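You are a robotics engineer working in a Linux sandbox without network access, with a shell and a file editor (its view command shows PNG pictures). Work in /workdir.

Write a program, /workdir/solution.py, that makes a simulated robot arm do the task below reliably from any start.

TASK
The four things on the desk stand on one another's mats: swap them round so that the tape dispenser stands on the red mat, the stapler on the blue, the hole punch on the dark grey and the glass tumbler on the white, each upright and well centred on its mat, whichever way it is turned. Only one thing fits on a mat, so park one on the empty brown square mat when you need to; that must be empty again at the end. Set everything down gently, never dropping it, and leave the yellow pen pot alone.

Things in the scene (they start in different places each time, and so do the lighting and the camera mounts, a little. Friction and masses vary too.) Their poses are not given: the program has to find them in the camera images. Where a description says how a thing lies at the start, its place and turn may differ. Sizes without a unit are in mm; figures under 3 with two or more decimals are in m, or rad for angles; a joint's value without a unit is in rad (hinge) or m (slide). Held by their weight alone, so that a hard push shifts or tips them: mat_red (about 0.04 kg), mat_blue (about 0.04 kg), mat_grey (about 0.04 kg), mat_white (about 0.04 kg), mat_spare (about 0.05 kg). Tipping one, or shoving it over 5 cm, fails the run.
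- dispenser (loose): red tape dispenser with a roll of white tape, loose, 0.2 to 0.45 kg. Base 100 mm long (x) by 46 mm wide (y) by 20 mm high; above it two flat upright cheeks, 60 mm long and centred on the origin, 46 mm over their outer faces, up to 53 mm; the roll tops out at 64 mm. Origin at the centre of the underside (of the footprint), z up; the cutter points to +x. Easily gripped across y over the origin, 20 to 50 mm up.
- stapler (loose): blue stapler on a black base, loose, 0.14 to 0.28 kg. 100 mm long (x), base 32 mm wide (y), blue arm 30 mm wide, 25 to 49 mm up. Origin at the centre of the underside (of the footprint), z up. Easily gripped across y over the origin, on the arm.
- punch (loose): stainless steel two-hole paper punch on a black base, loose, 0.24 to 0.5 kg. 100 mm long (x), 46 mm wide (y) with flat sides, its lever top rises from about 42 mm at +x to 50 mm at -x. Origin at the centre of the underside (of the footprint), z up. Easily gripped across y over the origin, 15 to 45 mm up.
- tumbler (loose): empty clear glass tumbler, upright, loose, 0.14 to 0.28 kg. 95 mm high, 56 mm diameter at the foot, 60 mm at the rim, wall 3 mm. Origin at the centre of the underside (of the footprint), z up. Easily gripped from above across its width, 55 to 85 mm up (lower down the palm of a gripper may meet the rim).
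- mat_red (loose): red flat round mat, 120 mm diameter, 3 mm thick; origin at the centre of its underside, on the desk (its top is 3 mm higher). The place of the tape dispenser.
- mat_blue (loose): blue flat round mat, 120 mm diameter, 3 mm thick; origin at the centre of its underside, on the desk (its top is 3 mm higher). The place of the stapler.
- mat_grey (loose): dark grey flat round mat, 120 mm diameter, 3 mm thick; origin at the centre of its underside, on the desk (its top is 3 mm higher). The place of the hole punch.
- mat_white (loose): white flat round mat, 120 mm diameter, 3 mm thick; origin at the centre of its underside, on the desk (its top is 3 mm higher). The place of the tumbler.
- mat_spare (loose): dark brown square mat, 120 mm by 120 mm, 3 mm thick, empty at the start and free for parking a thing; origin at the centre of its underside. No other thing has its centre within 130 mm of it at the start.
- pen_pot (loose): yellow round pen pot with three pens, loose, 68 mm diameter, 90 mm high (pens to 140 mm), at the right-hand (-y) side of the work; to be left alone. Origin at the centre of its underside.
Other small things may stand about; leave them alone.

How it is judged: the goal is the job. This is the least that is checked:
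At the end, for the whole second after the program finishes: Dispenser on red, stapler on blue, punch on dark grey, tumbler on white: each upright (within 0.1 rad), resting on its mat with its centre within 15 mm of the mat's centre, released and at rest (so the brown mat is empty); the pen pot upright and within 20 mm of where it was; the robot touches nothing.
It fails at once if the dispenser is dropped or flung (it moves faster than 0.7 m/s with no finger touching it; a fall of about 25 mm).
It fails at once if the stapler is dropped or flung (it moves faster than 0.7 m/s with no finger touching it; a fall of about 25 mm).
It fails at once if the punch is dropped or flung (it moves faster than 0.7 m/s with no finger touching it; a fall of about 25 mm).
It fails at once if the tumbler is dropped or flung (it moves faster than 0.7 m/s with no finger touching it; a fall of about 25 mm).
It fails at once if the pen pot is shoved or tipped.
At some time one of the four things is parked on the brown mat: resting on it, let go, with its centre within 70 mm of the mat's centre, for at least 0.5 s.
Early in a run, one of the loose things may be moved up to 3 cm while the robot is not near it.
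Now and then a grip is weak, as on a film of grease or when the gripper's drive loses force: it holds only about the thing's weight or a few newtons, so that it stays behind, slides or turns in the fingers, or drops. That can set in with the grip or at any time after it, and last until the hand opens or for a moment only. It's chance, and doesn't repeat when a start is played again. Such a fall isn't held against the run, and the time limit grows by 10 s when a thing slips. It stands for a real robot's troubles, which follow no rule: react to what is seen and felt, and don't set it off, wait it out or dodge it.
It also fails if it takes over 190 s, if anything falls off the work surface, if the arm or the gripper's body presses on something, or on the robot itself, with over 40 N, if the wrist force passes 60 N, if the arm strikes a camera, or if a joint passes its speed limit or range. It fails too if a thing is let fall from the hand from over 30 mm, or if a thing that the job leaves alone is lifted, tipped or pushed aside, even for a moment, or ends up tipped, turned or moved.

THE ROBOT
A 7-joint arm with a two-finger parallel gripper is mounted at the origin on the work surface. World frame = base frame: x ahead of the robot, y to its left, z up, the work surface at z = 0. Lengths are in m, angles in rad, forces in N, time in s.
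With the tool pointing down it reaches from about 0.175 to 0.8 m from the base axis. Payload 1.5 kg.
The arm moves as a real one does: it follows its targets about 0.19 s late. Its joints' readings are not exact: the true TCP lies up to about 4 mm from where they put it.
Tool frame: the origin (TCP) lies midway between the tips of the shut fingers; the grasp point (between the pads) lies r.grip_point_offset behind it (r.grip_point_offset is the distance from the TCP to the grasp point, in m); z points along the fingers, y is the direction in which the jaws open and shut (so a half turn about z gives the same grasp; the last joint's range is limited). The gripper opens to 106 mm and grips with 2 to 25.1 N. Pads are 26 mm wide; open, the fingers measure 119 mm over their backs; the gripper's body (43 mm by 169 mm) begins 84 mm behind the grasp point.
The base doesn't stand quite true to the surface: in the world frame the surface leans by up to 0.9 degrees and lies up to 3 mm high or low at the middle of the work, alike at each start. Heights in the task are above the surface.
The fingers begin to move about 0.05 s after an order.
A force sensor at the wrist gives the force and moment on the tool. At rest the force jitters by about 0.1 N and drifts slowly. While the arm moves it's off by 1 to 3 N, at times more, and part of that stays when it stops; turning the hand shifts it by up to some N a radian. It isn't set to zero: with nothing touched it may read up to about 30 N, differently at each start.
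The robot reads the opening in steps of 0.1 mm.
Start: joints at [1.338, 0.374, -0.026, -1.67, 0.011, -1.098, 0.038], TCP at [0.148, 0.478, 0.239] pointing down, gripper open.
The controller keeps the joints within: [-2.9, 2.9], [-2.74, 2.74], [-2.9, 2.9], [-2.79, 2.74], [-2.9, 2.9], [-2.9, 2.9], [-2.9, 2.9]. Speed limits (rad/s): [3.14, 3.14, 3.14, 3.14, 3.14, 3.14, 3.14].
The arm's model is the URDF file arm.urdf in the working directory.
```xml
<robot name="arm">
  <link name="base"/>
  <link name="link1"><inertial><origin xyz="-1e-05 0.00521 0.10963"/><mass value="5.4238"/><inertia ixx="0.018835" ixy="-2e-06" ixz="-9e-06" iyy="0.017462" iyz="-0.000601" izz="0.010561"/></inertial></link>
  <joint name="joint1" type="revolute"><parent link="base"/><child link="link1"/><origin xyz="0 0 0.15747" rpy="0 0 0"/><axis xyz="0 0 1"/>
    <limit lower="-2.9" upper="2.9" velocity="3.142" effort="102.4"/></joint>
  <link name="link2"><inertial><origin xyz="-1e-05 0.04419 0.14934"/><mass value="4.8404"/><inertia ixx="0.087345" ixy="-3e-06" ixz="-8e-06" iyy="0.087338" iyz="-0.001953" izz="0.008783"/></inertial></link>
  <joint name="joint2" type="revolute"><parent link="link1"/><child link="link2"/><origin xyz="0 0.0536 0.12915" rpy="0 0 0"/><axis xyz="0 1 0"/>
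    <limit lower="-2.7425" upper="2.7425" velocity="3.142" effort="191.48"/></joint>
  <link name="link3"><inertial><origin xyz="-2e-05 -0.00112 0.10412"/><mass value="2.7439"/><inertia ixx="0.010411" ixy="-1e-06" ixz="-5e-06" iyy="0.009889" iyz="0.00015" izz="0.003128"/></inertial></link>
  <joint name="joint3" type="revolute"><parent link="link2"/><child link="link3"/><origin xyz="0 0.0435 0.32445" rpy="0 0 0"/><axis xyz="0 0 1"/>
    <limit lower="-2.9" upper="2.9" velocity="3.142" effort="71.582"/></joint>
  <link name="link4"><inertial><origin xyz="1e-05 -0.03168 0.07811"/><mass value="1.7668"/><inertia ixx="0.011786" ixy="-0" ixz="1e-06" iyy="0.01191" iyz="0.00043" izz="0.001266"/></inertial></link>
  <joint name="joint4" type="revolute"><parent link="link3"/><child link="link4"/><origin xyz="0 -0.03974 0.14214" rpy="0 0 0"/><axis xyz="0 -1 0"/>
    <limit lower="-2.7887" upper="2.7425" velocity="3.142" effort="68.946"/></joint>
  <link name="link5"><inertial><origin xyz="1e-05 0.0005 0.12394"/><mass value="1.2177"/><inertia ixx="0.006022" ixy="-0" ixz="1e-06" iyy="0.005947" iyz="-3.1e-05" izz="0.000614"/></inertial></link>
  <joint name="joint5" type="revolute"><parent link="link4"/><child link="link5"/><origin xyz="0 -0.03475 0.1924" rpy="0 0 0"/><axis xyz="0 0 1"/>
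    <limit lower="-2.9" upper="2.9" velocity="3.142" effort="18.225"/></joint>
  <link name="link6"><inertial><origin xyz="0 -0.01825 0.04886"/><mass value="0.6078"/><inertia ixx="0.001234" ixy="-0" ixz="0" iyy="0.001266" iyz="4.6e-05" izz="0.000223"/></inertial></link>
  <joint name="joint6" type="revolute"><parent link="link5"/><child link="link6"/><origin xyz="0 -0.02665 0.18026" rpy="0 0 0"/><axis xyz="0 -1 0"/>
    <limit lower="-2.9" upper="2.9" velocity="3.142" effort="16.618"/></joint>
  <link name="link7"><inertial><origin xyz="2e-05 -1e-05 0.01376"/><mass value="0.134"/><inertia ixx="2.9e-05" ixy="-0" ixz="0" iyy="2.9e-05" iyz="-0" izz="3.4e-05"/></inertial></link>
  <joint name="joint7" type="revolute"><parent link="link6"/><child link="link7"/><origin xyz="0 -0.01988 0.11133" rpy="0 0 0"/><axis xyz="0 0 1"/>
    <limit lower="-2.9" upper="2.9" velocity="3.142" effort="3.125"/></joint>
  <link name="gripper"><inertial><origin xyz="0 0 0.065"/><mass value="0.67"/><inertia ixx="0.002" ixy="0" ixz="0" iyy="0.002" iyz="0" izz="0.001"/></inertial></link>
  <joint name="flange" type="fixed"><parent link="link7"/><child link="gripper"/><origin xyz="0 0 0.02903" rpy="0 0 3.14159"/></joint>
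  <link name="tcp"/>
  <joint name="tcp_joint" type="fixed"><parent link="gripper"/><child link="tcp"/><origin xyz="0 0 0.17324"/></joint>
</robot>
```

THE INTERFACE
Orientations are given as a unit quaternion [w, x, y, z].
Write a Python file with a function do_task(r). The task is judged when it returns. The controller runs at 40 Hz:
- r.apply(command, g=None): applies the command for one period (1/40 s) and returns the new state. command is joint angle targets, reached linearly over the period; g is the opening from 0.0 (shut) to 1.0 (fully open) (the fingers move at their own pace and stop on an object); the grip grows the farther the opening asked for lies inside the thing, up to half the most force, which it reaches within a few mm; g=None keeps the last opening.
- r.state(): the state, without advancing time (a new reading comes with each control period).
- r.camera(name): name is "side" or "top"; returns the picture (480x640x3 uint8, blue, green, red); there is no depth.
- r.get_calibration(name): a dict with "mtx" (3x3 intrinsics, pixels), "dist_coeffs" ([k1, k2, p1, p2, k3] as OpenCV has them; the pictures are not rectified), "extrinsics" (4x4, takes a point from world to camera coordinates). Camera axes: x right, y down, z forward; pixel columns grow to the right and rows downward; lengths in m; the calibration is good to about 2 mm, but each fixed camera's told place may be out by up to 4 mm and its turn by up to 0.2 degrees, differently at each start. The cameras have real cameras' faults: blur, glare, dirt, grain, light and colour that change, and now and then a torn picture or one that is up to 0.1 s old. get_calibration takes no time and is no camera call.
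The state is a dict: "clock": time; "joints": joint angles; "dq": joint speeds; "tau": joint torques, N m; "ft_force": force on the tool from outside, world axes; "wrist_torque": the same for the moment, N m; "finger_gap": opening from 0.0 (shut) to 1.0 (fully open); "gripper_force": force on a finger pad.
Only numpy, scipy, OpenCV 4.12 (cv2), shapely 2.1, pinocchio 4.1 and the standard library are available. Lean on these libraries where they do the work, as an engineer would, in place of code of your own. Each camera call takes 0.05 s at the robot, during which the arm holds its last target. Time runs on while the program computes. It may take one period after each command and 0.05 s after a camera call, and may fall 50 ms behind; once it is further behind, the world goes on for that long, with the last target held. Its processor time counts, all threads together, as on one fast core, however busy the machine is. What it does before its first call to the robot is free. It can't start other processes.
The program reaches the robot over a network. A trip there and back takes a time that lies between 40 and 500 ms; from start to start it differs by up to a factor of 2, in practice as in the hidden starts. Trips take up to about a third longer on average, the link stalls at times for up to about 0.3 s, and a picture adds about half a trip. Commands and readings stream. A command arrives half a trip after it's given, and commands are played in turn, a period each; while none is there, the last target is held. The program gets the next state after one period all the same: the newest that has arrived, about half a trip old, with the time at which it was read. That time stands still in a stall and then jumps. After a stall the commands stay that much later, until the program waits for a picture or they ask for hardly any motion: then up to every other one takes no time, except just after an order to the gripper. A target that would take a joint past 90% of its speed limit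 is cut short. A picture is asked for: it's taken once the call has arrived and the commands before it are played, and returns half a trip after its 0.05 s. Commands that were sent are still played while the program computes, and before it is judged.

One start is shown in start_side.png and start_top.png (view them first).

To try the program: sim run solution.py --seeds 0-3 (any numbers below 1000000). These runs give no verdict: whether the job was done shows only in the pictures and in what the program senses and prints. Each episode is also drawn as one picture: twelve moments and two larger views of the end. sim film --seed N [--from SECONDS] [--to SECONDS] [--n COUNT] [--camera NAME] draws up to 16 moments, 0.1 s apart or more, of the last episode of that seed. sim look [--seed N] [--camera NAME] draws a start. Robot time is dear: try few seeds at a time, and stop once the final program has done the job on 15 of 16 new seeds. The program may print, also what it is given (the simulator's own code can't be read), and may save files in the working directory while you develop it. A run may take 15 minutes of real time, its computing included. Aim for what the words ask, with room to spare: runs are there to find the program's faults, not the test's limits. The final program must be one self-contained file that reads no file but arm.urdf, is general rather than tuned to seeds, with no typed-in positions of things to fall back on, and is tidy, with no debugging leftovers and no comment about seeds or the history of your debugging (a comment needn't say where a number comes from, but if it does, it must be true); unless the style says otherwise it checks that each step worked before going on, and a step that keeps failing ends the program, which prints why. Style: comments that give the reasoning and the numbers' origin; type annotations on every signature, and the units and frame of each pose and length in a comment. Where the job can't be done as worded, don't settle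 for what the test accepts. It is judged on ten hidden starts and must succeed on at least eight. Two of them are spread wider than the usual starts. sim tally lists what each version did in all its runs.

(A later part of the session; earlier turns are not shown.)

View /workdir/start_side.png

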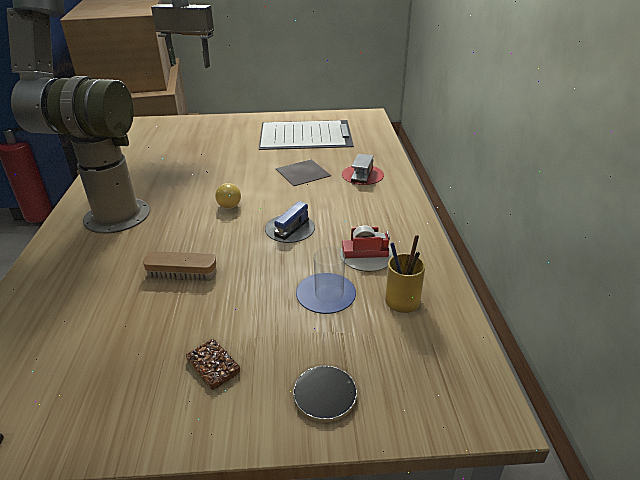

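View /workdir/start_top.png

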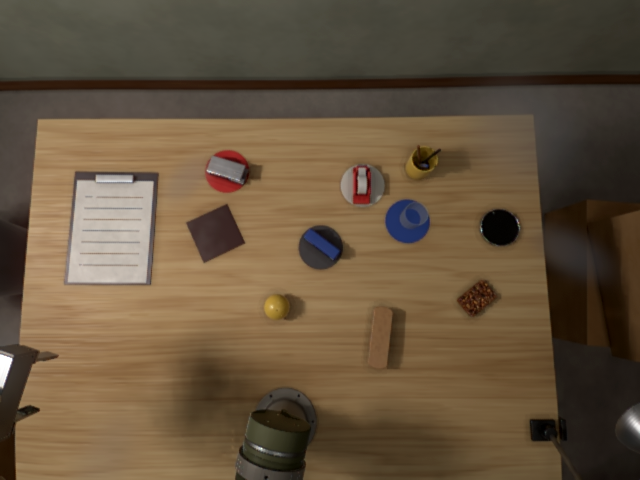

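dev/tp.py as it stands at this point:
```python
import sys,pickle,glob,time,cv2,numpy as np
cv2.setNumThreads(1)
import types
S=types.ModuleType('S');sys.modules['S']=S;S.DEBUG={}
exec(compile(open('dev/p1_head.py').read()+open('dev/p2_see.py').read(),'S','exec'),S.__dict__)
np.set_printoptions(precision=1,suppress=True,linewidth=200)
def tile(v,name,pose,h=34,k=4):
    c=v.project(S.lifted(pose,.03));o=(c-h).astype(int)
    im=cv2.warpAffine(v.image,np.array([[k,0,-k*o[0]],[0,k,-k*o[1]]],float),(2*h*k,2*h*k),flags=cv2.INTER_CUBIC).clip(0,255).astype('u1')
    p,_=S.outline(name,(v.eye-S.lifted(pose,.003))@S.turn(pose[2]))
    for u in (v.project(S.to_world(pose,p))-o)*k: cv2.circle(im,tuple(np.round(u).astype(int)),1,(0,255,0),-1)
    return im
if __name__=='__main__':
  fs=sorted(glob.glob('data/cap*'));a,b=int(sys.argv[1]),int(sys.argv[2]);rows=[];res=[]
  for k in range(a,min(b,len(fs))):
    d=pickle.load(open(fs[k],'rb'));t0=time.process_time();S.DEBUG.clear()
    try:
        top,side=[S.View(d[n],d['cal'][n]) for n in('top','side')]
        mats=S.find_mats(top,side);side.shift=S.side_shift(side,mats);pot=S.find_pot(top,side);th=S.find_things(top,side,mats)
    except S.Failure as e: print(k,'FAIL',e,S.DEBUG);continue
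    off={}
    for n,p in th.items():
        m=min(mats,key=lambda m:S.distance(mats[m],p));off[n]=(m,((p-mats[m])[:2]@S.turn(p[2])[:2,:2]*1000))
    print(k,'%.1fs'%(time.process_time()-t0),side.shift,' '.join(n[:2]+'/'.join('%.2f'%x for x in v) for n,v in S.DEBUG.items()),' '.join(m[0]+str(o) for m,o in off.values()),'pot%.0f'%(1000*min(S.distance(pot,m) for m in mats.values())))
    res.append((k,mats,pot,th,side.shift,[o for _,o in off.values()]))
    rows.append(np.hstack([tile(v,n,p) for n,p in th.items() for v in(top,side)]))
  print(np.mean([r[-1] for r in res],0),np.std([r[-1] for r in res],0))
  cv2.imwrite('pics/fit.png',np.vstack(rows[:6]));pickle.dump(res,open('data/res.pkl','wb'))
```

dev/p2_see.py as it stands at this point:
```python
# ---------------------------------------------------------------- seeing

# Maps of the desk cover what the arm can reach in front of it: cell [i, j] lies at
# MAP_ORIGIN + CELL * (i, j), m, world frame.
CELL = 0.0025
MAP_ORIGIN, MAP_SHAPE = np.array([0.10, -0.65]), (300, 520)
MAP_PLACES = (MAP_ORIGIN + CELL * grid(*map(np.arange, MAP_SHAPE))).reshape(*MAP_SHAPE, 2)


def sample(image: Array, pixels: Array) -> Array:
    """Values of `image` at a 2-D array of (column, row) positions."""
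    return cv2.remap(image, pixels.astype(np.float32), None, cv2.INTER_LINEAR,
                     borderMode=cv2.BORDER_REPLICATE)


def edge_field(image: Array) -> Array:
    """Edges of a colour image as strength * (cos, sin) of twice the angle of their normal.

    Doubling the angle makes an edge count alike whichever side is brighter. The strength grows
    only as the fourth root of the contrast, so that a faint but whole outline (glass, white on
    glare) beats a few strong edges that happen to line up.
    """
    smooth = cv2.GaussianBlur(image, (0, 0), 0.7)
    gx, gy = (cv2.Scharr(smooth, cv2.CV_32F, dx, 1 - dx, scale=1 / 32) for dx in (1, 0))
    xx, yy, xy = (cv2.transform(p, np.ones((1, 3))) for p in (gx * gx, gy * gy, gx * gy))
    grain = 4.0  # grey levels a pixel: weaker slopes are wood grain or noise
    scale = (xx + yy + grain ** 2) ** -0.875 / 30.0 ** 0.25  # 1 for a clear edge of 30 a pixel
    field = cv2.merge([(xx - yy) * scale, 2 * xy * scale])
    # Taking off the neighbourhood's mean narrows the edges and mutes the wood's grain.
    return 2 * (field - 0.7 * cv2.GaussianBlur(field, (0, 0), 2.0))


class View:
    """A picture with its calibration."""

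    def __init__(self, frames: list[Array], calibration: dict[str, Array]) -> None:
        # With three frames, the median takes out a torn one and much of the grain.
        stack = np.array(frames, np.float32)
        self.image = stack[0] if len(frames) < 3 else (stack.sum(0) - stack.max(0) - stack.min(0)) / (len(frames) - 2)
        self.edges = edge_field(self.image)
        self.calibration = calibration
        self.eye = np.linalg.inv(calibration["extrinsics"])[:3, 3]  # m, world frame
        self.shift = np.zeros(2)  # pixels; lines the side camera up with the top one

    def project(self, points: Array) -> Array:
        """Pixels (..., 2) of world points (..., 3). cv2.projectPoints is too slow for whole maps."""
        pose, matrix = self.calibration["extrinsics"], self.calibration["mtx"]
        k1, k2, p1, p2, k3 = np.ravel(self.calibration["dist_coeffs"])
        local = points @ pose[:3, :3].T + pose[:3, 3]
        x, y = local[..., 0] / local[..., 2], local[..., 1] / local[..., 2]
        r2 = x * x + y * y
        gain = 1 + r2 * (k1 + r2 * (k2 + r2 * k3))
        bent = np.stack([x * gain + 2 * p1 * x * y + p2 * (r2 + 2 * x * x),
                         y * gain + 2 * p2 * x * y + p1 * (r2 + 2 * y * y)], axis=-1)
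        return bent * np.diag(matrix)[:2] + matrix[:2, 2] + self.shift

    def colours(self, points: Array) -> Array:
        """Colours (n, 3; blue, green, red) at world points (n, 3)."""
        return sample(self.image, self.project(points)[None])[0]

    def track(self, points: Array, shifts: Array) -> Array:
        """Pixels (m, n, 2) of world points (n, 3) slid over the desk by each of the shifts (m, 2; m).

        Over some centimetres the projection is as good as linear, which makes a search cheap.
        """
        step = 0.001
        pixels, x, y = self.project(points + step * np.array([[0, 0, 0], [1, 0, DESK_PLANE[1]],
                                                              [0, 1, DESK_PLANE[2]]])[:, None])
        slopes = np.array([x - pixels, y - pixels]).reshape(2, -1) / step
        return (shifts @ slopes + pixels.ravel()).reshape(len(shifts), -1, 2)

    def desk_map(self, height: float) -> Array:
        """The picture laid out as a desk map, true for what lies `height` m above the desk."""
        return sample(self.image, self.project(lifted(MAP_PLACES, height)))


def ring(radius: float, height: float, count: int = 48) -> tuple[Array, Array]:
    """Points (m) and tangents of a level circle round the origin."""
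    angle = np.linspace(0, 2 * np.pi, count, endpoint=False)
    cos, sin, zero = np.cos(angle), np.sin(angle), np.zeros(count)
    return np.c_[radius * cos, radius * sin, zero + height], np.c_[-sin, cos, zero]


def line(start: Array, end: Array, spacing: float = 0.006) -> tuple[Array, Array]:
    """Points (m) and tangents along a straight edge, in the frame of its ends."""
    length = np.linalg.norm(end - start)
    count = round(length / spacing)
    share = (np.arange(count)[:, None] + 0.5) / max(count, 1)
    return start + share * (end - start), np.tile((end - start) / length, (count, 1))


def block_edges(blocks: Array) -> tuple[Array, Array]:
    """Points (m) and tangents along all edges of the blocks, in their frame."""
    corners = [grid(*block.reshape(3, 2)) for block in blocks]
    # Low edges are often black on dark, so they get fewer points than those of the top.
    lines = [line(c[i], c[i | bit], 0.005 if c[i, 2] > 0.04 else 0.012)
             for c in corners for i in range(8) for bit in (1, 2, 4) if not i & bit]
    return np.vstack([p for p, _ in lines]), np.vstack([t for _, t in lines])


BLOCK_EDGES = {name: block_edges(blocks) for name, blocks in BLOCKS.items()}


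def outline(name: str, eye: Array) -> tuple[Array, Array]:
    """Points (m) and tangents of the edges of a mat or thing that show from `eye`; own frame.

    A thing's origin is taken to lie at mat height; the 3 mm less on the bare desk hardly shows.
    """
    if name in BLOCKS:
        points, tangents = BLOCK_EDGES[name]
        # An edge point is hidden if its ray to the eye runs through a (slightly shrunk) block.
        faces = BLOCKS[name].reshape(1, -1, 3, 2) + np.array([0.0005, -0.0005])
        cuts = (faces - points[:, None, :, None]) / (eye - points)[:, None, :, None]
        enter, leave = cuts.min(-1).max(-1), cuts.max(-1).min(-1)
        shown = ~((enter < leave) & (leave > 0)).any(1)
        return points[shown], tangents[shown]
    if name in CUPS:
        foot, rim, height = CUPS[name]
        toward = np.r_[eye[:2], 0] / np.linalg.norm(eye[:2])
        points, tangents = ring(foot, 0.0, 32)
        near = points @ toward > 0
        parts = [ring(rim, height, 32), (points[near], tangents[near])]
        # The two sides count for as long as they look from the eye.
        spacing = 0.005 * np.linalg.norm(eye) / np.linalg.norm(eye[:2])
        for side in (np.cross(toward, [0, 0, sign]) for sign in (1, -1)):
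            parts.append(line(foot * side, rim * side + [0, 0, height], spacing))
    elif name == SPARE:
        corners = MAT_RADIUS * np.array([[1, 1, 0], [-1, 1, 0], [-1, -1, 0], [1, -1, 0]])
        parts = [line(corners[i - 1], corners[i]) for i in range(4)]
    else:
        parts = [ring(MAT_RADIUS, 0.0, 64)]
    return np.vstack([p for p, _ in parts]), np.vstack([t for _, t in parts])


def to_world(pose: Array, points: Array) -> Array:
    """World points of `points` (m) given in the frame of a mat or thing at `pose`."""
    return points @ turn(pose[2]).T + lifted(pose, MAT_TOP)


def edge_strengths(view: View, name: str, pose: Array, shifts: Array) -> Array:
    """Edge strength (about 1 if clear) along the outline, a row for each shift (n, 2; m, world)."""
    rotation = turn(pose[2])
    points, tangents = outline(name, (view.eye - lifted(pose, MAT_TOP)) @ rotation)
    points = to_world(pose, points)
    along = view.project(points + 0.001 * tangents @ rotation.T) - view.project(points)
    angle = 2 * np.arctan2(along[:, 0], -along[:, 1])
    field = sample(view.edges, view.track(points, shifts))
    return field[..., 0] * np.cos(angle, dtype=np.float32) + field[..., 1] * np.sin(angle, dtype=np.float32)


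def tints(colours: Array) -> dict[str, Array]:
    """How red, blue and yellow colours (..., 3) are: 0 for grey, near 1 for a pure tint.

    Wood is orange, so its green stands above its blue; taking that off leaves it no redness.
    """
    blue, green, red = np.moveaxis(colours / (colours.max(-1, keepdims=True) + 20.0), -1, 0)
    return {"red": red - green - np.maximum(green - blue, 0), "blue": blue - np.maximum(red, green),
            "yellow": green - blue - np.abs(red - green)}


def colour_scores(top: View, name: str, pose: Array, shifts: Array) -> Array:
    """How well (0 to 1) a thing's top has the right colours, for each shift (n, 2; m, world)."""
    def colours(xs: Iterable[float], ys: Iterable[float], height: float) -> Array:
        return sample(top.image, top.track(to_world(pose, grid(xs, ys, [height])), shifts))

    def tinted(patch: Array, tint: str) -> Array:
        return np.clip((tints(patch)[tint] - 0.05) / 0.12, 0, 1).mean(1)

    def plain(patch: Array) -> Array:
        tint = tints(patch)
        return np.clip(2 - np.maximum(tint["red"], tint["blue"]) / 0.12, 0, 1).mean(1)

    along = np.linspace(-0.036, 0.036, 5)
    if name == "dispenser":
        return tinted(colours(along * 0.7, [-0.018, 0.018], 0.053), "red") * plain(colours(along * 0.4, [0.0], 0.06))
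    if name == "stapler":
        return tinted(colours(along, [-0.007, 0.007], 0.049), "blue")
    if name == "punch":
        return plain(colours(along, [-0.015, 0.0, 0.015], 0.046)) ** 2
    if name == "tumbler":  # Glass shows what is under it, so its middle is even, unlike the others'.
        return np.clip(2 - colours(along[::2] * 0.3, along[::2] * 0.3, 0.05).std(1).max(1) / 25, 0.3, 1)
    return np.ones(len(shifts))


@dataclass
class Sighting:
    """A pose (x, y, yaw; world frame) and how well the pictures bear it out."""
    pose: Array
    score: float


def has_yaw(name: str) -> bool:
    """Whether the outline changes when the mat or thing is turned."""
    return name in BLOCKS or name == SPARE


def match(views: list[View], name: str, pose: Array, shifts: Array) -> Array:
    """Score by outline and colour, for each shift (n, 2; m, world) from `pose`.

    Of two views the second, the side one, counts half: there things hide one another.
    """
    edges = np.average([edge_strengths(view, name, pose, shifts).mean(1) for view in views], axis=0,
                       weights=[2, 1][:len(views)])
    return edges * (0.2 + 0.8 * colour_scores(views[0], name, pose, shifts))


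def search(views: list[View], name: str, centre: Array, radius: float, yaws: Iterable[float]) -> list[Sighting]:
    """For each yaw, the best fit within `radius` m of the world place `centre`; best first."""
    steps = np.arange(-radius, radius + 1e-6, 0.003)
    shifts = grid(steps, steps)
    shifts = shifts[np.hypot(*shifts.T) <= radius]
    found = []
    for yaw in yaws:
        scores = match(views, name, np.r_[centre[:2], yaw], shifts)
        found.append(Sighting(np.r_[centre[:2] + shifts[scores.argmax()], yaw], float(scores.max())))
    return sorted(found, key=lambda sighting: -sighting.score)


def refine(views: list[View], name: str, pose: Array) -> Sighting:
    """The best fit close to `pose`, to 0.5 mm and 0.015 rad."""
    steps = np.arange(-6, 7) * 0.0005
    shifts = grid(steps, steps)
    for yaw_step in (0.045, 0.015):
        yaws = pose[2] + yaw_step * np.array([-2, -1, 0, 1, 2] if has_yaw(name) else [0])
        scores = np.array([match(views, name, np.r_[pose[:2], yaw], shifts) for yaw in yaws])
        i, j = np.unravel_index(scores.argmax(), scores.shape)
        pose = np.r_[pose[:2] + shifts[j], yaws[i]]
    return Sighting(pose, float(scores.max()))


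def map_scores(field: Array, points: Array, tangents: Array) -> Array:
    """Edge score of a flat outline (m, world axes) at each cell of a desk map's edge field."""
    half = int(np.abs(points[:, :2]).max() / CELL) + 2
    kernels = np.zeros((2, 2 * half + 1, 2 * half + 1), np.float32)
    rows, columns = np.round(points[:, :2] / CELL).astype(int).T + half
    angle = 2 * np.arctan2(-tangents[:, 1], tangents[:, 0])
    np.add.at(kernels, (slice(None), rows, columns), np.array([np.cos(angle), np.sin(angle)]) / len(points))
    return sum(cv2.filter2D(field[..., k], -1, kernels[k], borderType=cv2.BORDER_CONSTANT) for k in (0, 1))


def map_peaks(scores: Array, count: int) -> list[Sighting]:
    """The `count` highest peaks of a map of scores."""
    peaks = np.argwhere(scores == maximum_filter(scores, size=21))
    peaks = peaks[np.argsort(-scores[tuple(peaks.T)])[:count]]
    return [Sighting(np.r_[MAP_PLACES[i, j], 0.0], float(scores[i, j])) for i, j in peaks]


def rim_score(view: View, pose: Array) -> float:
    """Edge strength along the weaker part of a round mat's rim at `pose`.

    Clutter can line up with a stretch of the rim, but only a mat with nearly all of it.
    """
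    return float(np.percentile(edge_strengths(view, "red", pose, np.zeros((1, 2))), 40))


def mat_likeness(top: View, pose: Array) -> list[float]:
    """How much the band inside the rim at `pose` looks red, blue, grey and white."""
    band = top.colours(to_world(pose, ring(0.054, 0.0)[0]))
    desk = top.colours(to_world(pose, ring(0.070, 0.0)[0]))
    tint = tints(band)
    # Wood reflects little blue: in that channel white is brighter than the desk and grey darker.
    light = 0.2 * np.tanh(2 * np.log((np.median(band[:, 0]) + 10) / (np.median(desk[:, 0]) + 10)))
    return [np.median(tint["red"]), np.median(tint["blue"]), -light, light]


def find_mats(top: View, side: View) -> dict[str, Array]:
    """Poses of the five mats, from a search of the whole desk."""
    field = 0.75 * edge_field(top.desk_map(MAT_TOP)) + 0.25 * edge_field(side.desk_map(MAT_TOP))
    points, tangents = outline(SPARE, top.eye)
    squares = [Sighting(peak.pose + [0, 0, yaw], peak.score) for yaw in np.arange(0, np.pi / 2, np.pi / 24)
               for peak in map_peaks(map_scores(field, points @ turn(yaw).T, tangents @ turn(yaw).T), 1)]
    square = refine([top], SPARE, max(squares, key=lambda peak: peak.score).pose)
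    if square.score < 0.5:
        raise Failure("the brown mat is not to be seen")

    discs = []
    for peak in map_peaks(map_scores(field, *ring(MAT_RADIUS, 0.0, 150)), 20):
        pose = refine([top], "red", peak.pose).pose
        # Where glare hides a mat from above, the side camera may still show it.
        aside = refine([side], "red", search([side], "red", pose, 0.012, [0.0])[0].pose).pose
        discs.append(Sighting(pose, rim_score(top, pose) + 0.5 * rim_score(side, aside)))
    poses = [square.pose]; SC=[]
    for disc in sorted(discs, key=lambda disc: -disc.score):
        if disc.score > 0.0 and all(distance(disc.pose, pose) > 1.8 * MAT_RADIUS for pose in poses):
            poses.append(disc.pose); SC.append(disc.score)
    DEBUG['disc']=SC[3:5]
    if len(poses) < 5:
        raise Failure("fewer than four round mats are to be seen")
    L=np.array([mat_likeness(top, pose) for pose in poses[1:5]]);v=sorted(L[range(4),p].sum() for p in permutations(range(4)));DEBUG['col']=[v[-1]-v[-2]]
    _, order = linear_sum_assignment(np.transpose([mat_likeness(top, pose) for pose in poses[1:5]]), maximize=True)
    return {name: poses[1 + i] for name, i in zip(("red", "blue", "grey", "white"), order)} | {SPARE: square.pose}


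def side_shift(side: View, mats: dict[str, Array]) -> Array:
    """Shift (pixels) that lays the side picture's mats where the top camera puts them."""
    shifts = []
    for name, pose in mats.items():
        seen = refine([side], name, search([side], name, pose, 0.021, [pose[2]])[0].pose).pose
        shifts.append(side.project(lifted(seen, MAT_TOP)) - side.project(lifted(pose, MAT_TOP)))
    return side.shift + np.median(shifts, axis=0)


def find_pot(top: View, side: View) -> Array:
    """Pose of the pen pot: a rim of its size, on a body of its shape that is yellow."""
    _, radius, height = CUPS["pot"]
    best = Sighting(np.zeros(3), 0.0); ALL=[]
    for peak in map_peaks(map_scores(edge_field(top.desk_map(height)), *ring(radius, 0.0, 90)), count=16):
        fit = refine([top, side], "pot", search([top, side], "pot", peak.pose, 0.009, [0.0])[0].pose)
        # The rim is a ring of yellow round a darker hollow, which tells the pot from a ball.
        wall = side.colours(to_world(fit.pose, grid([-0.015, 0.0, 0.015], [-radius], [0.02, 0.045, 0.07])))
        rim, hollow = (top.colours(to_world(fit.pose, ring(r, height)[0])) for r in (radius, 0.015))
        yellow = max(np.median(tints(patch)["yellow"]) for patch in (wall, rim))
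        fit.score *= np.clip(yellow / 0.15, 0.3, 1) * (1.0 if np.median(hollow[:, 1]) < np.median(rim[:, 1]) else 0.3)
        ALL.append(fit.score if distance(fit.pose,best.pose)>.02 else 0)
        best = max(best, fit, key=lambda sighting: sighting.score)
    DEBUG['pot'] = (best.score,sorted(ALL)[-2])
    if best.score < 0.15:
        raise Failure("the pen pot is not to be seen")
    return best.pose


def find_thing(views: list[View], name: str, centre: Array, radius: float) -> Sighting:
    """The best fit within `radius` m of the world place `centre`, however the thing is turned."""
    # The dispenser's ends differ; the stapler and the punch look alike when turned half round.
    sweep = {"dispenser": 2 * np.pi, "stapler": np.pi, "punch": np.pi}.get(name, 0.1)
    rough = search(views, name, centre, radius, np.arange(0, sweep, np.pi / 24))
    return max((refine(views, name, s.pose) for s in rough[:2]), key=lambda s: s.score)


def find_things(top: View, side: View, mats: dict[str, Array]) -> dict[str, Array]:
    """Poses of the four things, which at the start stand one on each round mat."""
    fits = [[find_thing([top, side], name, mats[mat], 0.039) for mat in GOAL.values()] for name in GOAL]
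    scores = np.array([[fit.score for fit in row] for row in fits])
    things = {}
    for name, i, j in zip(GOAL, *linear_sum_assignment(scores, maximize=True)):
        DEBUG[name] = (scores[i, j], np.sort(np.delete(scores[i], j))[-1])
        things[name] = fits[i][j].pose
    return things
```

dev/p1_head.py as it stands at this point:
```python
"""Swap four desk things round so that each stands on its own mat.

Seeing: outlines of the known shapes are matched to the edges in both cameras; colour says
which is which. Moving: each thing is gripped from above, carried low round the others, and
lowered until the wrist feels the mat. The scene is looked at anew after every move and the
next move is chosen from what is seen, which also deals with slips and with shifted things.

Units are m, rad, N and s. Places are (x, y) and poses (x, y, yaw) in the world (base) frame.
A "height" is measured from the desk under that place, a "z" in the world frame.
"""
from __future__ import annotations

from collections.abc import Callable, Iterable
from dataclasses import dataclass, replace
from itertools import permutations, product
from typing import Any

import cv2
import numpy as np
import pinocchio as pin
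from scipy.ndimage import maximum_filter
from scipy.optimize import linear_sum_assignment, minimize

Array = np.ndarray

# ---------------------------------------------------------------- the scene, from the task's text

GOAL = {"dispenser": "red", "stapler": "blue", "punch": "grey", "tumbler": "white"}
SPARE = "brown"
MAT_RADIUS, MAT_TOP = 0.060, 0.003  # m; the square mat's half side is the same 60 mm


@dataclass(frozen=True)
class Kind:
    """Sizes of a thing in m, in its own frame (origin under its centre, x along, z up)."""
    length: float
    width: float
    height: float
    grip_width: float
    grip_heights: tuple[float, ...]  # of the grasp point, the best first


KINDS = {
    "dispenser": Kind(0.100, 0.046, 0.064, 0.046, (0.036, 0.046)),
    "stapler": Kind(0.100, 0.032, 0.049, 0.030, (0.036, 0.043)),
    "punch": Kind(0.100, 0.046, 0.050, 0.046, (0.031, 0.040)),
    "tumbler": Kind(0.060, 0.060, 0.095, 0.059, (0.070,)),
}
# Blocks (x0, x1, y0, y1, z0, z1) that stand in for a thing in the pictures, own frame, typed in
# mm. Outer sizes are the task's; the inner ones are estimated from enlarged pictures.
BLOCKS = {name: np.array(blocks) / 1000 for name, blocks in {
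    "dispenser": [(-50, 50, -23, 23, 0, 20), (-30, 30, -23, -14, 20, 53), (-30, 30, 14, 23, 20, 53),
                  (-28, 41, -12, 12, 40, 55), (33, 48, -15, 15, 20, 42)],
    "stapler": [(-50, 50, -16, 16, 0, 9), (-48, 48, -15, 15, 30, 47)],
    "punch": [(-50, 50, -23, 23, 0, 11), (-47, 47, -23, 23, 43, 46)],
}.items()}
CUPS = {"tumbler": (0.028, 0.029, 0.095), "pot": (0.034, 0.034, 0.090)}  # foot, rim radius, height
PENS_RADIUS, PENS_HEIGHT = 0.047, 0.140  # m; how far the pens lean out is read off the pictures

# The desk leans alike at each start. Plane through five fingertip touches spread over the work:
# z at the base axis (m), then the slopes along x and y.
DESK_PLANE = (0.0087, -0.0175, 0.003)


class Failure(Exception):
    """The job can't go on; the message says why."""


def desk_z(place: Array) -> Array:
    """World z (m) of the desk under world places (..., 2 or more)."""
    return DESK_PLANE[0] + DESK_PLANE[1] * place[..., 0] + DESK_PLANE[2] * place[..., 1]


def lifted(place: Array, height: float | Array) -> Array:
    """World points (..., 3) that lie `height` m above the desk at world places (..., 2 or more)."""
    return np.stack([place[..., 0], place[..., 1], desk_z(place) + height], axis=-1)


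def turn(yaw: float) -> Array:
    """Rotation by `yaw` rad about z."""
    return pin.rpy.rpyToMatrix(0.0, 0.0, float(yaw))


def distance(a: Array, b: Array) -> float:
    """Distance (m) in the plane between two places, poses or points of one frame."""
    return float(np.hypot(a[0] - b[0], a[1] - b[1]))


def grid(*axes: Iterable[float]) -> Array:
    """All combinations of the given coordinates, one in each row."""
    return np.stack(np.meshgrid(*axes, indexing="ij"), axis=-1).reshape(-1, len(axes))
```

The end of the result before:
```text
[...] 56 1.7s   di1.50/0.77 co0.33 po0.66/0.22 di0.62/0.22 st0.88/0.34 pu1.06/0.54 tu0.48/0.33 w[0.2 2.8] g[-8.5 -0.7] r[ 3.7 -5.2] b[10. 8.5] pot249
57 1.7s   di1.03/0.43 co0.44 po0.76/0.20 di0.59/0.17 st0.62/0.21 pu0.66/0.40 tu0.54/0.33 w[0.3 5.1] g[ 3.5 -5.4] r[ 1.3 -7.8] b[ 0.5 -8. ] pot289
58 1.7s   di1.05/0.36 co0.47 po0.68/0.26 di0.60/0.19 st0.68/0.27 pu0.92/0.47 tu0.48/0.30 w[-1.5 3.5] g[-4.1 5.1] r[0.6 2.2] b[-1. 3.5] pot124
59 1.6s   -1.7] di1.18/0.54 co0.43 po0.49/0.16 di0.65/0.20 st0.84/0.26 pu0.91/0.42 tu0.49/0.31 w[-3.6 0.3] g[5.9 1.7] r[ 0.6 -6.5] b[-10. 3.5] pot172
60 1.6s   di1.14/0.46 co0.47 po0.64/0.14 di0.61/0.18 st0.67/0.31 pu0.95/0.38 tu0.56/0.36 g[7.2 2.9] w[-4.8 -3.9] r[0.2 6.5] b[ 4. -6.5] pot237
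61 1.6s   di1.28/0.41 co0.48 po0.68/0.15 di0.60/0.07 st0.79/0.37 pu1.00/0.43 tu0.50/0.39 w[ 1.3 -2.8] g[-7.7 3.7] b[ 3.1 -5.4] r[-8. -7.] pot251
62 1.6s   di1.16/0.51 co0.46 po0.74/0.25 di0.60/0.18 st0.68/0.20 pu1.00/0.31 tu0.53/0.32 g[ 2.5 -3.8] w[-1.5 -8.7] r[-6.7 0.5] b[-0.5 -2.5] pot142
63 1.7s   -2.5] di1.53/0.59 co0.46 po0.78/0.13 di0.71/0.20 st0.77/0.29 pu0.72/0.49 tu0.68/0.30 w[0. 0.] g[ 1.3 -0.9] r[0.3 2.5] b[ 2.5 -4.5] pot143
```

```bash
cd /workdir; python3 - <<'E'
s=open('dev/p2_see.py').read()
s=s.replace('''    discs = []
    for peak in map_peaks(map_scores(field, *ring(MAT_RADIUS, 0.0, 150)), 20):
''','''    rims, smaller = (map_scores(field, *ring(radius, 0.0, 150)) for radius in (MAT_RADIUS, 0.053))
    # A slightly smaller round thing lies along half of a mat's rim, but fits the smaller ring better.
    too_small = maximum_filter(smaller, size=9) > rims
    discs = []
    for peak in map_peaks(rims, 20):
''').replace('''        discs.append(Sighting(pose, rim_score(top, pose) + 0.5 * rim_score(side, aside)))''','''        score = rim_score(top, pose) + 0.5 * rim_score(side, aside)
        discs.append(Sighting(pose, score * (0.6 if too_small[cells(peak.pose)] else 1.0)))''')
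s=s.replace('''def sample(''','''def cells(places: Array) -> tuple[Array, Array]:
    """Map indices of world places (..., 2 or more); what lies off the map goes to its border."""
    i, j = (np.clip((places[..., k] - MAP_ORIGIN[k]) / CELL + 0.5, 0, MAP_SHAPE[k] - 1).astype(int) for k in (0, 1))
    return i, j


def sample(''')
s+='''def find_clutter(top: View, known: Iterable[Array]) -> Array:
    """Map of where something other than bare wood shows, away from the known poses."""
    picture = cv2.GaussianBlur(top.desk_map(0.02), (0, 0), 1.5)
    coarse = cv2.resize(picture, None, fx=0.25, fy=0.25, interpolation=cv2.INTER_AREA).astype(np.uint8)
    wood = cv2.resize(cv2.medianBlur(coarse, 35), MAP_SHAPE[::-1])
    change = np.log((picture + 10) / (wood + 10.0))
    # A shadow changes the three channels alike and only so much; another material does not.
    odd = (np.ptp(change, axis=-1) > 0.3) | (change.mean(-1) < -0.9)
    # Wooden things show by sharp edges only, as do the shadows next to the known things.
    sharp = np.hypot(*(cv2.Sobel(change.mean(-1), -1, d, 1 - d, scale=1 / 8) for d in (0, 1))) > 0.045
    apart = np.min([np.linalg.norm(MAP_PLACES - pose[:2], axis=-1) for pose in known], axis=0)
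    return (odd & (apart > 0.09)) | (sharp & (apart > 0.14))


def follow(views: list[View], name: str, pose: Array) -> Sighting:
    """Find a mat or thing again that was, or was put, at `pose` and may have been shifted since.

    On a mat of its own colour an outline is faint and may be outdone by chance, so a fit
    farther off has to be clearly the better one to be believed.
    """
    yaws = pose[2] + np.array([-0.1, 0.0, 0.1] if has_yaw(name) else [0.0])
    near = refine(views, name, search(views, name, pose, 0.012, yaws)[0].pose)
    far = find_thing(views, name, pose, 0.045)
    return far if far.score > 1.2 * near.score and far.score > SURE_SCORE else near


'''
s=s.replace('''{"dispenser": 2 * np.pi, "stapler": np.pi, "punch": np.pi}''','''{"dispenser": 2 * np.pi, "stapler": np.pi, "punch": np.pi, SPARE: np.pi / 2}''')
s=s.replace('''@dataclass
class Sighting''','''SURE_SCORE = 0.4  # a right fit usually scores 0.45 to 1, a wrong one up to about 0.4


@dataclass
class Sighting''')
open('dev/p2_see.py','w').write(s)
E
cat > dev/p3_plan.py <<'E'
# ---------------------------------------------------------------- planning

# A hand pose is (x, y, z, yaw, pitch): the grasp point in the world frame (m), the turn about
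# the vertical and the lean about the jaws' axis (rad). With both 0 the fingers point down and
# the jaws shut along world y.
MAX_OPENING = 0.106  # m
# Lifted this far (m), a thing that slides out of the fingers leaves them before it lands, so
# that it isn't dragged, and falls so little that it stays upright.
CARRY_LIFT = 0.040
TRAVEL_HEIGHT = 0.19  # m, of the empty hand's grasp point: the fingertips pass 38 mm over the pens
CLUTTER_HEIGHT = 0.08  # m, assumed for the small things that stand about


@dataclass
class Scene:
    """What is known of the desk: poses (x, y, yaw; world frame) as the top camera gives them."""
    mats: dict[str, Array]
    things: dict[str, Array]
    pot: Array
    clutter: Array  # a desk map of flags


def block_points(x: float, y: float, zs: Iterable[float], spacing: float) -> Array:
    """Points (m) round a centred block of half sizes x and y, at each level in `zs`."""
    points = grid(*(np.linspace(-h, h, int(np.ceil(2 * h / spacing)) + 1) for h in (x, y)), zs)
    return points[(np.abs(points[:, 0]) == x) | (np.abs(points[:, 1]) == y)]


def hand_points(opening: float, pitch: float) -> Array:
    """Points (m) on the fingers and the body, from the grasp point, in world axes at yaw 0."""
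    # The task's sizes: pads 26 mm wide, fingers 6.5 mm thick, body 43 by 169 mm from 84 mm up.
    fingers = grid([-0.013, 0.013], np.array([-1, 1]) * (opening / 2 + 0.0065), [-0.012, 0.02, 0.05])
    body = block_points(0.0215, 0.0845, [0.084, 0.11] if pitch else [0.084], 0.025)
    return np.vstack([fingers, body]) @ pin.rpy.rpyToMatrix(0.0, float(pitch), 0.0).T


class Obstacles:
    """Tells how much room there is, sideways, round points over the desk."""

    LEVEL = 0.01  # m between the heights for which the room is worked out
    HEADROOM = 0.008  # m; at least this much lies between a point and what it counts as passing over

    def __init__(self, scene: Scene, but: str, clutter: bool) -> None:
        heights = np.float32(scene.clutter * CLUTTER_HEIGHT * clutter)
        for name, pose in scene.things.items():
            if name != but:
                kind = KINDS[name]
                local = np.abs((MAP_PLACES - pose[:2]) @ turn(pose[2])[:2, :2])
                inside = (np.hypot(local[..., 0], local[..., 1]) < kind.width / 2 if name in CUPS
                          else (local[..., 0] < kind.length / 2) & (local[..., 1] < kind.width / 2))
                heights[inside] = MAT_TOP + kind.height
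        # The pens may lean any way, so they count as a funnel; it is widest at the top.
        from_pot = np.linalg.norm(MAP_PLACES - scene.pot[:2], axis=-1)
        _, pot_radius, pot_height = CUPS["pot"]
        maps = []
        for level in np.arange(0, PENS_HEIGHT + self.LEVEL, self.LEVEL):
            room = cv2.distanceTransform(np.uint8(heights <= level), cv2.DIST_L2, cv2.DIST_MASK_5) * CELL
            if level < PENS_HEIGHT:
                room = np.minimum(room, from_pot - PENS_RADIUS)
            maps.append(np.minimum(room, 1.0))
        self.maps = np.array(maps, np.float32)

    def room(self, points: Array, poses: Array) -> Array:
        """Least room (m) round a rigid set of points, for each pose (..., 3 or more; x, y, yaw).

        The points (n, 3; m) are x and y in the pose's frame, and the height over the desk.
        """
        x, y, yaw = (poses[..., k, None].astype(np.float32) for k in range(3))
        px, py = points[:, :2].T.astype(np.float32)
        cos, sin = np.cos(yaw), np.sin(yaw)
        places = np.stack([x + cos * px - sin * py, y + sin * px + cos * py], axis=-1)
        levels = np.clip((points[:, 2] - self.HEADROOM) / self.LEVEL, 0, len(self.maps) - 1).astype(int)
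        return self.maps[levels, *cells(places)].min(-1)


@dataclass(frozen=True)
class Grasp:
    """How a thing is taken hold of."""
    pose: Array  # x, y (m), yaw of the hand (rad); world frame
    pitch: float  # rad
    height: float  # m, of the grasp point over the thing's underside
    opening: float  # m, of the jaws on the way down


def grasp_choices(scene: Scene, name: str) -> list[Grasp]:
    """Ways to grip a thing that leave the hand room, the best first."""
    kind, pose = KINDS[name], scene.things[name]
    obstacles = Obstacles(scene, but=name, clutter=False)
    bearing = np.arctan2(pose[1], pose[0])
    # Of the two yaws that give the same grip, take the one nearer the last joint's middle.
    offsets = np.arange(-6, 6) * np.pi / 12 if name in CUPS else [(pose[2] - bearing + np.pi / 2) % np.pi - np.pi / 2]
    rated = []
    # A leaning hand keeps its pads flat on the thing, but moves its body aside, as from the pens.
    for offset, pitch, height, play in product(offsets, [0.0] if name in CUPS else [0.0, 0.35, -0.35, 0.7, -0.7],
                                               kind.grip_heights, [0.030, 0.022, 0.016, 0.011]):
        grasp = Grasp(np.r_[pose[:2], bearing + offset], pitch, height, min(kind.grip_width + 2 * play, MAX_OPENING))
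        room = obstacles.room(hand_points(grasp.opening, pitch) + [0, 0, MAT_TOP + height], grasp.pose)
        # Camera and arm together are out by up to about 12 mm: room up to that counts most.
        least = min(room, play)
        merit = (min(least, 0.012) + 0.2 * least - 0.005 * abs(pitch) - 0.0005 * abs(offset)
                 - 0.1 * (height - kind.grip_heights[0]))
        if room > 0.002:
            rated.append((merit, grasp))
    return [grasp for _, grasp in sorted(rated, key=lambda pair: -pair[0])]


@dataclass(frozen=True)
class Route:
    """A way to carry a thing."""
    poses: Array  # (n, 3): x, y (m), yaw of the hand (rad); world frame
    lift: float  # m, of the thing's underside over the mats
    opening: float  # m, of the jaws when they let go


def route_choices(scene: Scene, name: str, grasp: Grasp, goal: Array) -> Iterator[Route]:
    """Smooth ways to the world place `goal`: round the other things if possible, else over them."""
    kind, start = KINDS[name], grasp.pose
    known, everything = (Obstacles(scene, but=name, clutter=flag) for flag in (False, True))
    thing = (ring(kind.width / 2, 0.0, 12)[0] if name in CUPS
             else block_points(kind.length / 2, kind.width / 2, [0.0], 0.025)) + [0, 0, MAT_TOP]

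    def with_hand(opening: float) -> Array:
        return np.vstack([thing, hand_points(opening, grasp.pitch) + [0, 0, MAT_TOP + grasp.height]])

    # The thing may end up turned any way: choose for room, and then for little turning, which
    # lets the camera's error at the two ends cancel.
    opening = kind.grip_width + 0.024
    yaws = start[2] + np.arange(-9, 10) * np.pi / 18
    yaws = yaws[np.abs(yaws - np.arctan2(goal[1], goal[0])) < 2.5]
    room = known.room(with_hand(opening), grid(goal[:1], goal[1:2], yaws))
    if room.max() < 0.002:
        return
    end_costs = 30 * (0.035 - np.minimum(room, 0.035)) + 0.1 * np.abs(yaws - start[2])
    ends = np.argsort(end_costs)[:8]
    ends = ends[room[ends] >= min(0.015, room.max() - 0.003)]

    # Candidates are cubic Bezier curves in (x, y, yaw): the straight one, and ever more bent ones.
    count, rng = 1200, np.random.default_rng(0)
    chosen = ends[np.arange(count) % len(ends)]
    last = np.c_[np.tile(goal[:2], (count, 1)), yaws[chosen]]
    controls = start + (last - start)[:, None] * np.linspace(0, 1, 4)[:, None]
    spread = (np.arange(count) // len(ends) * len(ends) / count)[:, None, None] ** 0.5
    controls[:, 1:3] += spread * rng.normal(size=(count, 2, 3)) * [0.17, 0.17, 0.7]
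    share = np.linspace(0, 1, 41)[:, None]
    curves = (np.array([1, 3, 3, 1]) * share ** np.arange(4) * (1 - share) ** np.arange(3, -1, -1)) @ controls
    steps = np.diff(curves, axis=1)
    costs = np.linalg.norm(steps * [1, 1, 0.08], axis=-1).sum(1) + end_costs[chosen]
    reach = np.hypot(curves[..., 0], curves[..., 1])
    allowed = (reach.min(1) > 0.25) & (reach.max(1) < max(0.76, reach[0, 0], reach[0, -1]) + 0.005)
    curves, costs = curves[allowed], costs[allowed]

    carried = with_hand(kind.grip_width)
    for lift in (CARRY_LIFT, 0.075, 0.12, 0.165):  # clear of the mats, low things, the glass, the pens
        points = carried + [0, 0, lift]
        room = everything.room(points, curves)
        # No way can have more room than its own two ends have.
        enough = room.min(1) >= np.minimum(0.016, np.minimum(room[:, 0], room[:, -1]) - 0.001).clip(0.004)
        rated = costs + 25 * (0.03 - np.minimum(room, 0.03)).mean(1) + 10 * (0.03 - np.minimum(room.min(1), 0.03))
        for index in [i for i in np.argsort(rated) if enough[i]][:4]:
            yield Route(curves[index], lift, opening)


def next_move(scene: Scene, tolerances: dict[str, float]) -> tuple[str, str] | None:
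    """The thing to move next and the mat to put it on; None if all is within its tolerance (m)."""
    def gap(name: str, mat: str) -> float:
        return distance(scene.things[name], scene.mats[mat])

    def free(mat: str, name: str) -> bool:
        """Whether no other thing stands on the mat or reaches far over it."""
        return all(gap(other, mat) > 0.08 for other in GOAL if other != name)

    def settled(name: str) -> bool:
        return min(gap(name, mat) for mat in scene.mats) < 0.045

    # What has slipped out and stands between the mats goes first; mere centring goes last.
    waiting = sorted((name for name in GOAL if gap(name, GOAL[name]) > tolerances[name]),
                     key=lambda name: (settled(name), gap(name, GOAL[name]) < 0.015, gap(name, SPARE)))
    if not waiting:
        return None
    for name in waiting:
        if gap(name, GOAL[name]) >= 0.015 and free(GOAL[name], name):
            return name, GOAL[name]
    for name in waiting:
        if gap(name, GOAL[name]) < 0.015:
            return name, GOAL[name]
        if gap(name, SPARE) > 0.045 and free(SPARE, name):
            return name, SPARE
    raise Failure("no mat is free for any of the things that are left")


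E
sed -i 's/import Callable, Iterable/import Callable, Iterable, Iterator/' dev/p1_head.py
python3 - <<'E'
s=open('/workdir/dev/p3_plan.py').read()
s=s.replace('''        # The pens may lean any way, so they count as a funnel; it is widest at the top.
''','''        # The pens may lean any way, so they count as a column as wide as they can reach.
''').replace('''        _, pot_radius, pot_height = CUPS["pot"]
''','')
open('/workdir/dev/p3_plan.py','w').write(s)
E
sed -i "s|+open('dev/p2_see.py').read()|+open('dev/p2_see.py').read()+open('dev/p3_plan.py').read()|" dev/tp.py
cat > dev/tplan.py <<'E'
from tp import *
import os
from multiprocessing import Pool
fs=sorted(glob.glob('data/cap*'))
def one(k):
    d=pickle.load(open(fs[k],'rb'));top,side=[S.View(d[n],d['cal'][n]) for n in('top','side')]
    mats=S.find_mats(top,side);side.shift=S.side_shift(side,mats);pot=S.find_pot(top,side);th=S.find_things(top,side,mats)
    sc=S.Scene(mats,th,pot,S.find_clutter(top,[*mats.values(),pot]))
    im=top.desk_map(.003).clip(0,255).astype('u1');im[sc.clutter]=im[sc.clutter]//2+np.uint8([127,0,127]);o=[];tm=0
    while (m:=S.next_move(sc,{n:.008 for n in th})):
        t0=time.process_time();g=S.grasp_choices(sc,m[0])
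        if not g:o.append('NOGRASP');break
        g=g[0];r=next(S.route_choices(sc,m[0],g,mats[m[1]]),None);tm=max(tm,time.process_time()-t0)
        if r is None:o.append('NOROUTE');break
        room=S.Obstacles(sc,m[0],False).room(S.hand_points(g.opening,g.pitch)+[0,0,.003+g.height],g.pose)
        o.append('%s%s%s%s'%(m[0][0],'^%d'%(r.lift*1000) if r.lift>.04 else '','/%.1f'%g.pitch if g.pitch else '','(room%d)'%(room*1000) if room<.014 else ''))
        sc.things[m[0]]=np.r_[r.poses[-1,:2],sc.things[m[0]][2]+r.poses[-1,2]-g.pose[2]]
        cv2.polylines(im,[np.stack(S.cells(r.poses)[::-1],-1).astype('i4')],False,(0,160,0) if r.lift<.05 else (0,0,0))
    return '%d %.2fs disc%s '%(k,tm,np.round(S.DEBUG['disc'],2).tolist())+' '.join(o),cv2.putText(im[::-1,::-1].copy(),str(k),(10,30),0,1,(0,255,0),2)
if __name__=='__main__':
    R=Pool(4).map(one,range(len(fs)))
    for r in R:print(r[0])
    cv2.imwrite('pics/fit.png',np.vstack([np.hstack([r[1] for r in R[j:j+4]]) for j in range(0,16,4)]))
E
OMP_NUM_THREADS=1 python3 dev/tplan.py
```

View /workdir/pics/fit.png

```text
0 0.19s disc[1.1, 0.33] p s p d t d
1 0.14s disc[1.06, 0.38] d p s t d
2 0.16s disc[1.42, 0.34] d p d t s t
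3 0.25s disc[1.27, 0.41] t d p^75/-0.7 s t
4 0.17s disc[1.45, 0.43] t d t p s p^75
5 0.18s disc[1.29, 0.4] p d p s t s^75
6 0.15s disc[1.25, 0.38] d p d t s t
7 0.15s disc[1.16, 0.39] d p d s t s
8 0.19s disc[1.44, 0.44] t s p d t
9 0.13s disc[0.81, 0.37] d t d s p s
10 0.18s disc[1.27, 0.43] t s t p d^75 p
11 0.18s disc[1.4, 0.43] s t s^75 p d p
12 0.19s disc[1.29, 0.19] t s t d p^75 d
13 0.18s disc[1.24, 0.4] t s p d t
14 0.18s disc[1.34, 0.37] t s p d t
15 0.18s disc[1.3, 0.38] s p s t d t
16 0.18s disc[1.12, 0.43] d t d p s p
17 0.15s disc[1.38, 0.49] t d p s t
18 0.18s disc[1.52, 0.38] d p s t d^75
19 0.18s disc[1.31, 0.36] s/-0.3 p d t s
20 0.17s disc[1.24, 0.42] s p/0.7 s d t d
21 0.14s disc[1.03, 0.21] p d t s p
22 0.20s disc[1.34, 0.37] d p/-0.3 d t s t
23 0.16s disc[1.37, 0.28] s t d p s
24 0.20s disc[1.31, 0.43] p s p d t d^75
25 0.17s disc[0.98, 0.33] t s p d t
26 0.14s disc[0.64, 0.39] s t s p d p
27 0.16s disc[1.12, 0.52] d t s p d
28 0.18s disc[1.14, 0.43] t s p^75 d t
29 0.20s disc[1.19, 0.42] s p d/0.7 t s
30 0.15s disc[1.19, 0.4] d p s t d
31 0.15s disc[1.08, 0.39] t d t s p s
32 0.16s disc[1.46, 0.34] p d t s p
33 0.18s disc[1.27, 0.3] s p s t d t
34 0.14s disc[1.02, 0.16] s t s p d p
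35 0.17s disc[1.19, 0.38] t s p d^75 t
36 0.18s disc[1.34, 0.34] t d t p s p^75
37 0.19s disc[1.41, 0.35] t s t d p d^75
38 0.17s disc[1.39, 0.38] t d p s t
39 0.17s disc[1.17, 0.48] s p d t s
40 0.15s disc[1.26, 0.35] t d t p s p
41 0.17s disc[1.23, 0.34] s t s p d^75 p
42 0.18s disc[1.43, 0.32] s p s d t d^75
43 0.16s disc[1.41, 0.35] s t s d p d
44 0.15s disc[1.16, 0.47] t s t d p d
45 0.14s disc[1.23, 0.47] s p s d t d
46 0.18s disc[1.41, 0.36] d p s t d^75
47 0.18s disc[1.37, 0.4] p s t d p
48 0.17s disc[1.45, 0.45] s p s t d t
49 0.21s disc[1.43, 0.6] t s p^75 d t
50 0.14s disc[1.12, 0.37] t d p s t
51 0.17s disc[1.41, 0.31] t s t^75 p d p^75
52 0.17s disc[1.33, 0.39] d t d s p s
53 0.17s disc[0.97, 0.33] p d p t s t
54 0.14s disc[1.3, 0.46] d p d t s t
55 0.17s disc[1.2, 0.42] t s t d p d
56 0.14s disc[1.5, 0.46] s p d t s
57 0.17s disc[1.03, 0.43] s p d t s
58 0.18s disc[1.05, 0.21] d t s/-0.3 p^75 d
59 0.15s disc[1.18, 0.32] t s p d t
60 0.18s disc[1.14, 0.46] t s t d p d^75
61 0.14s disc[1.28, 0.32] d t d s p s
62 0.17s disc[1.16, 0.31] d p d t s t
63 0.15s disc[1.53, 0.36] s p d t s
```

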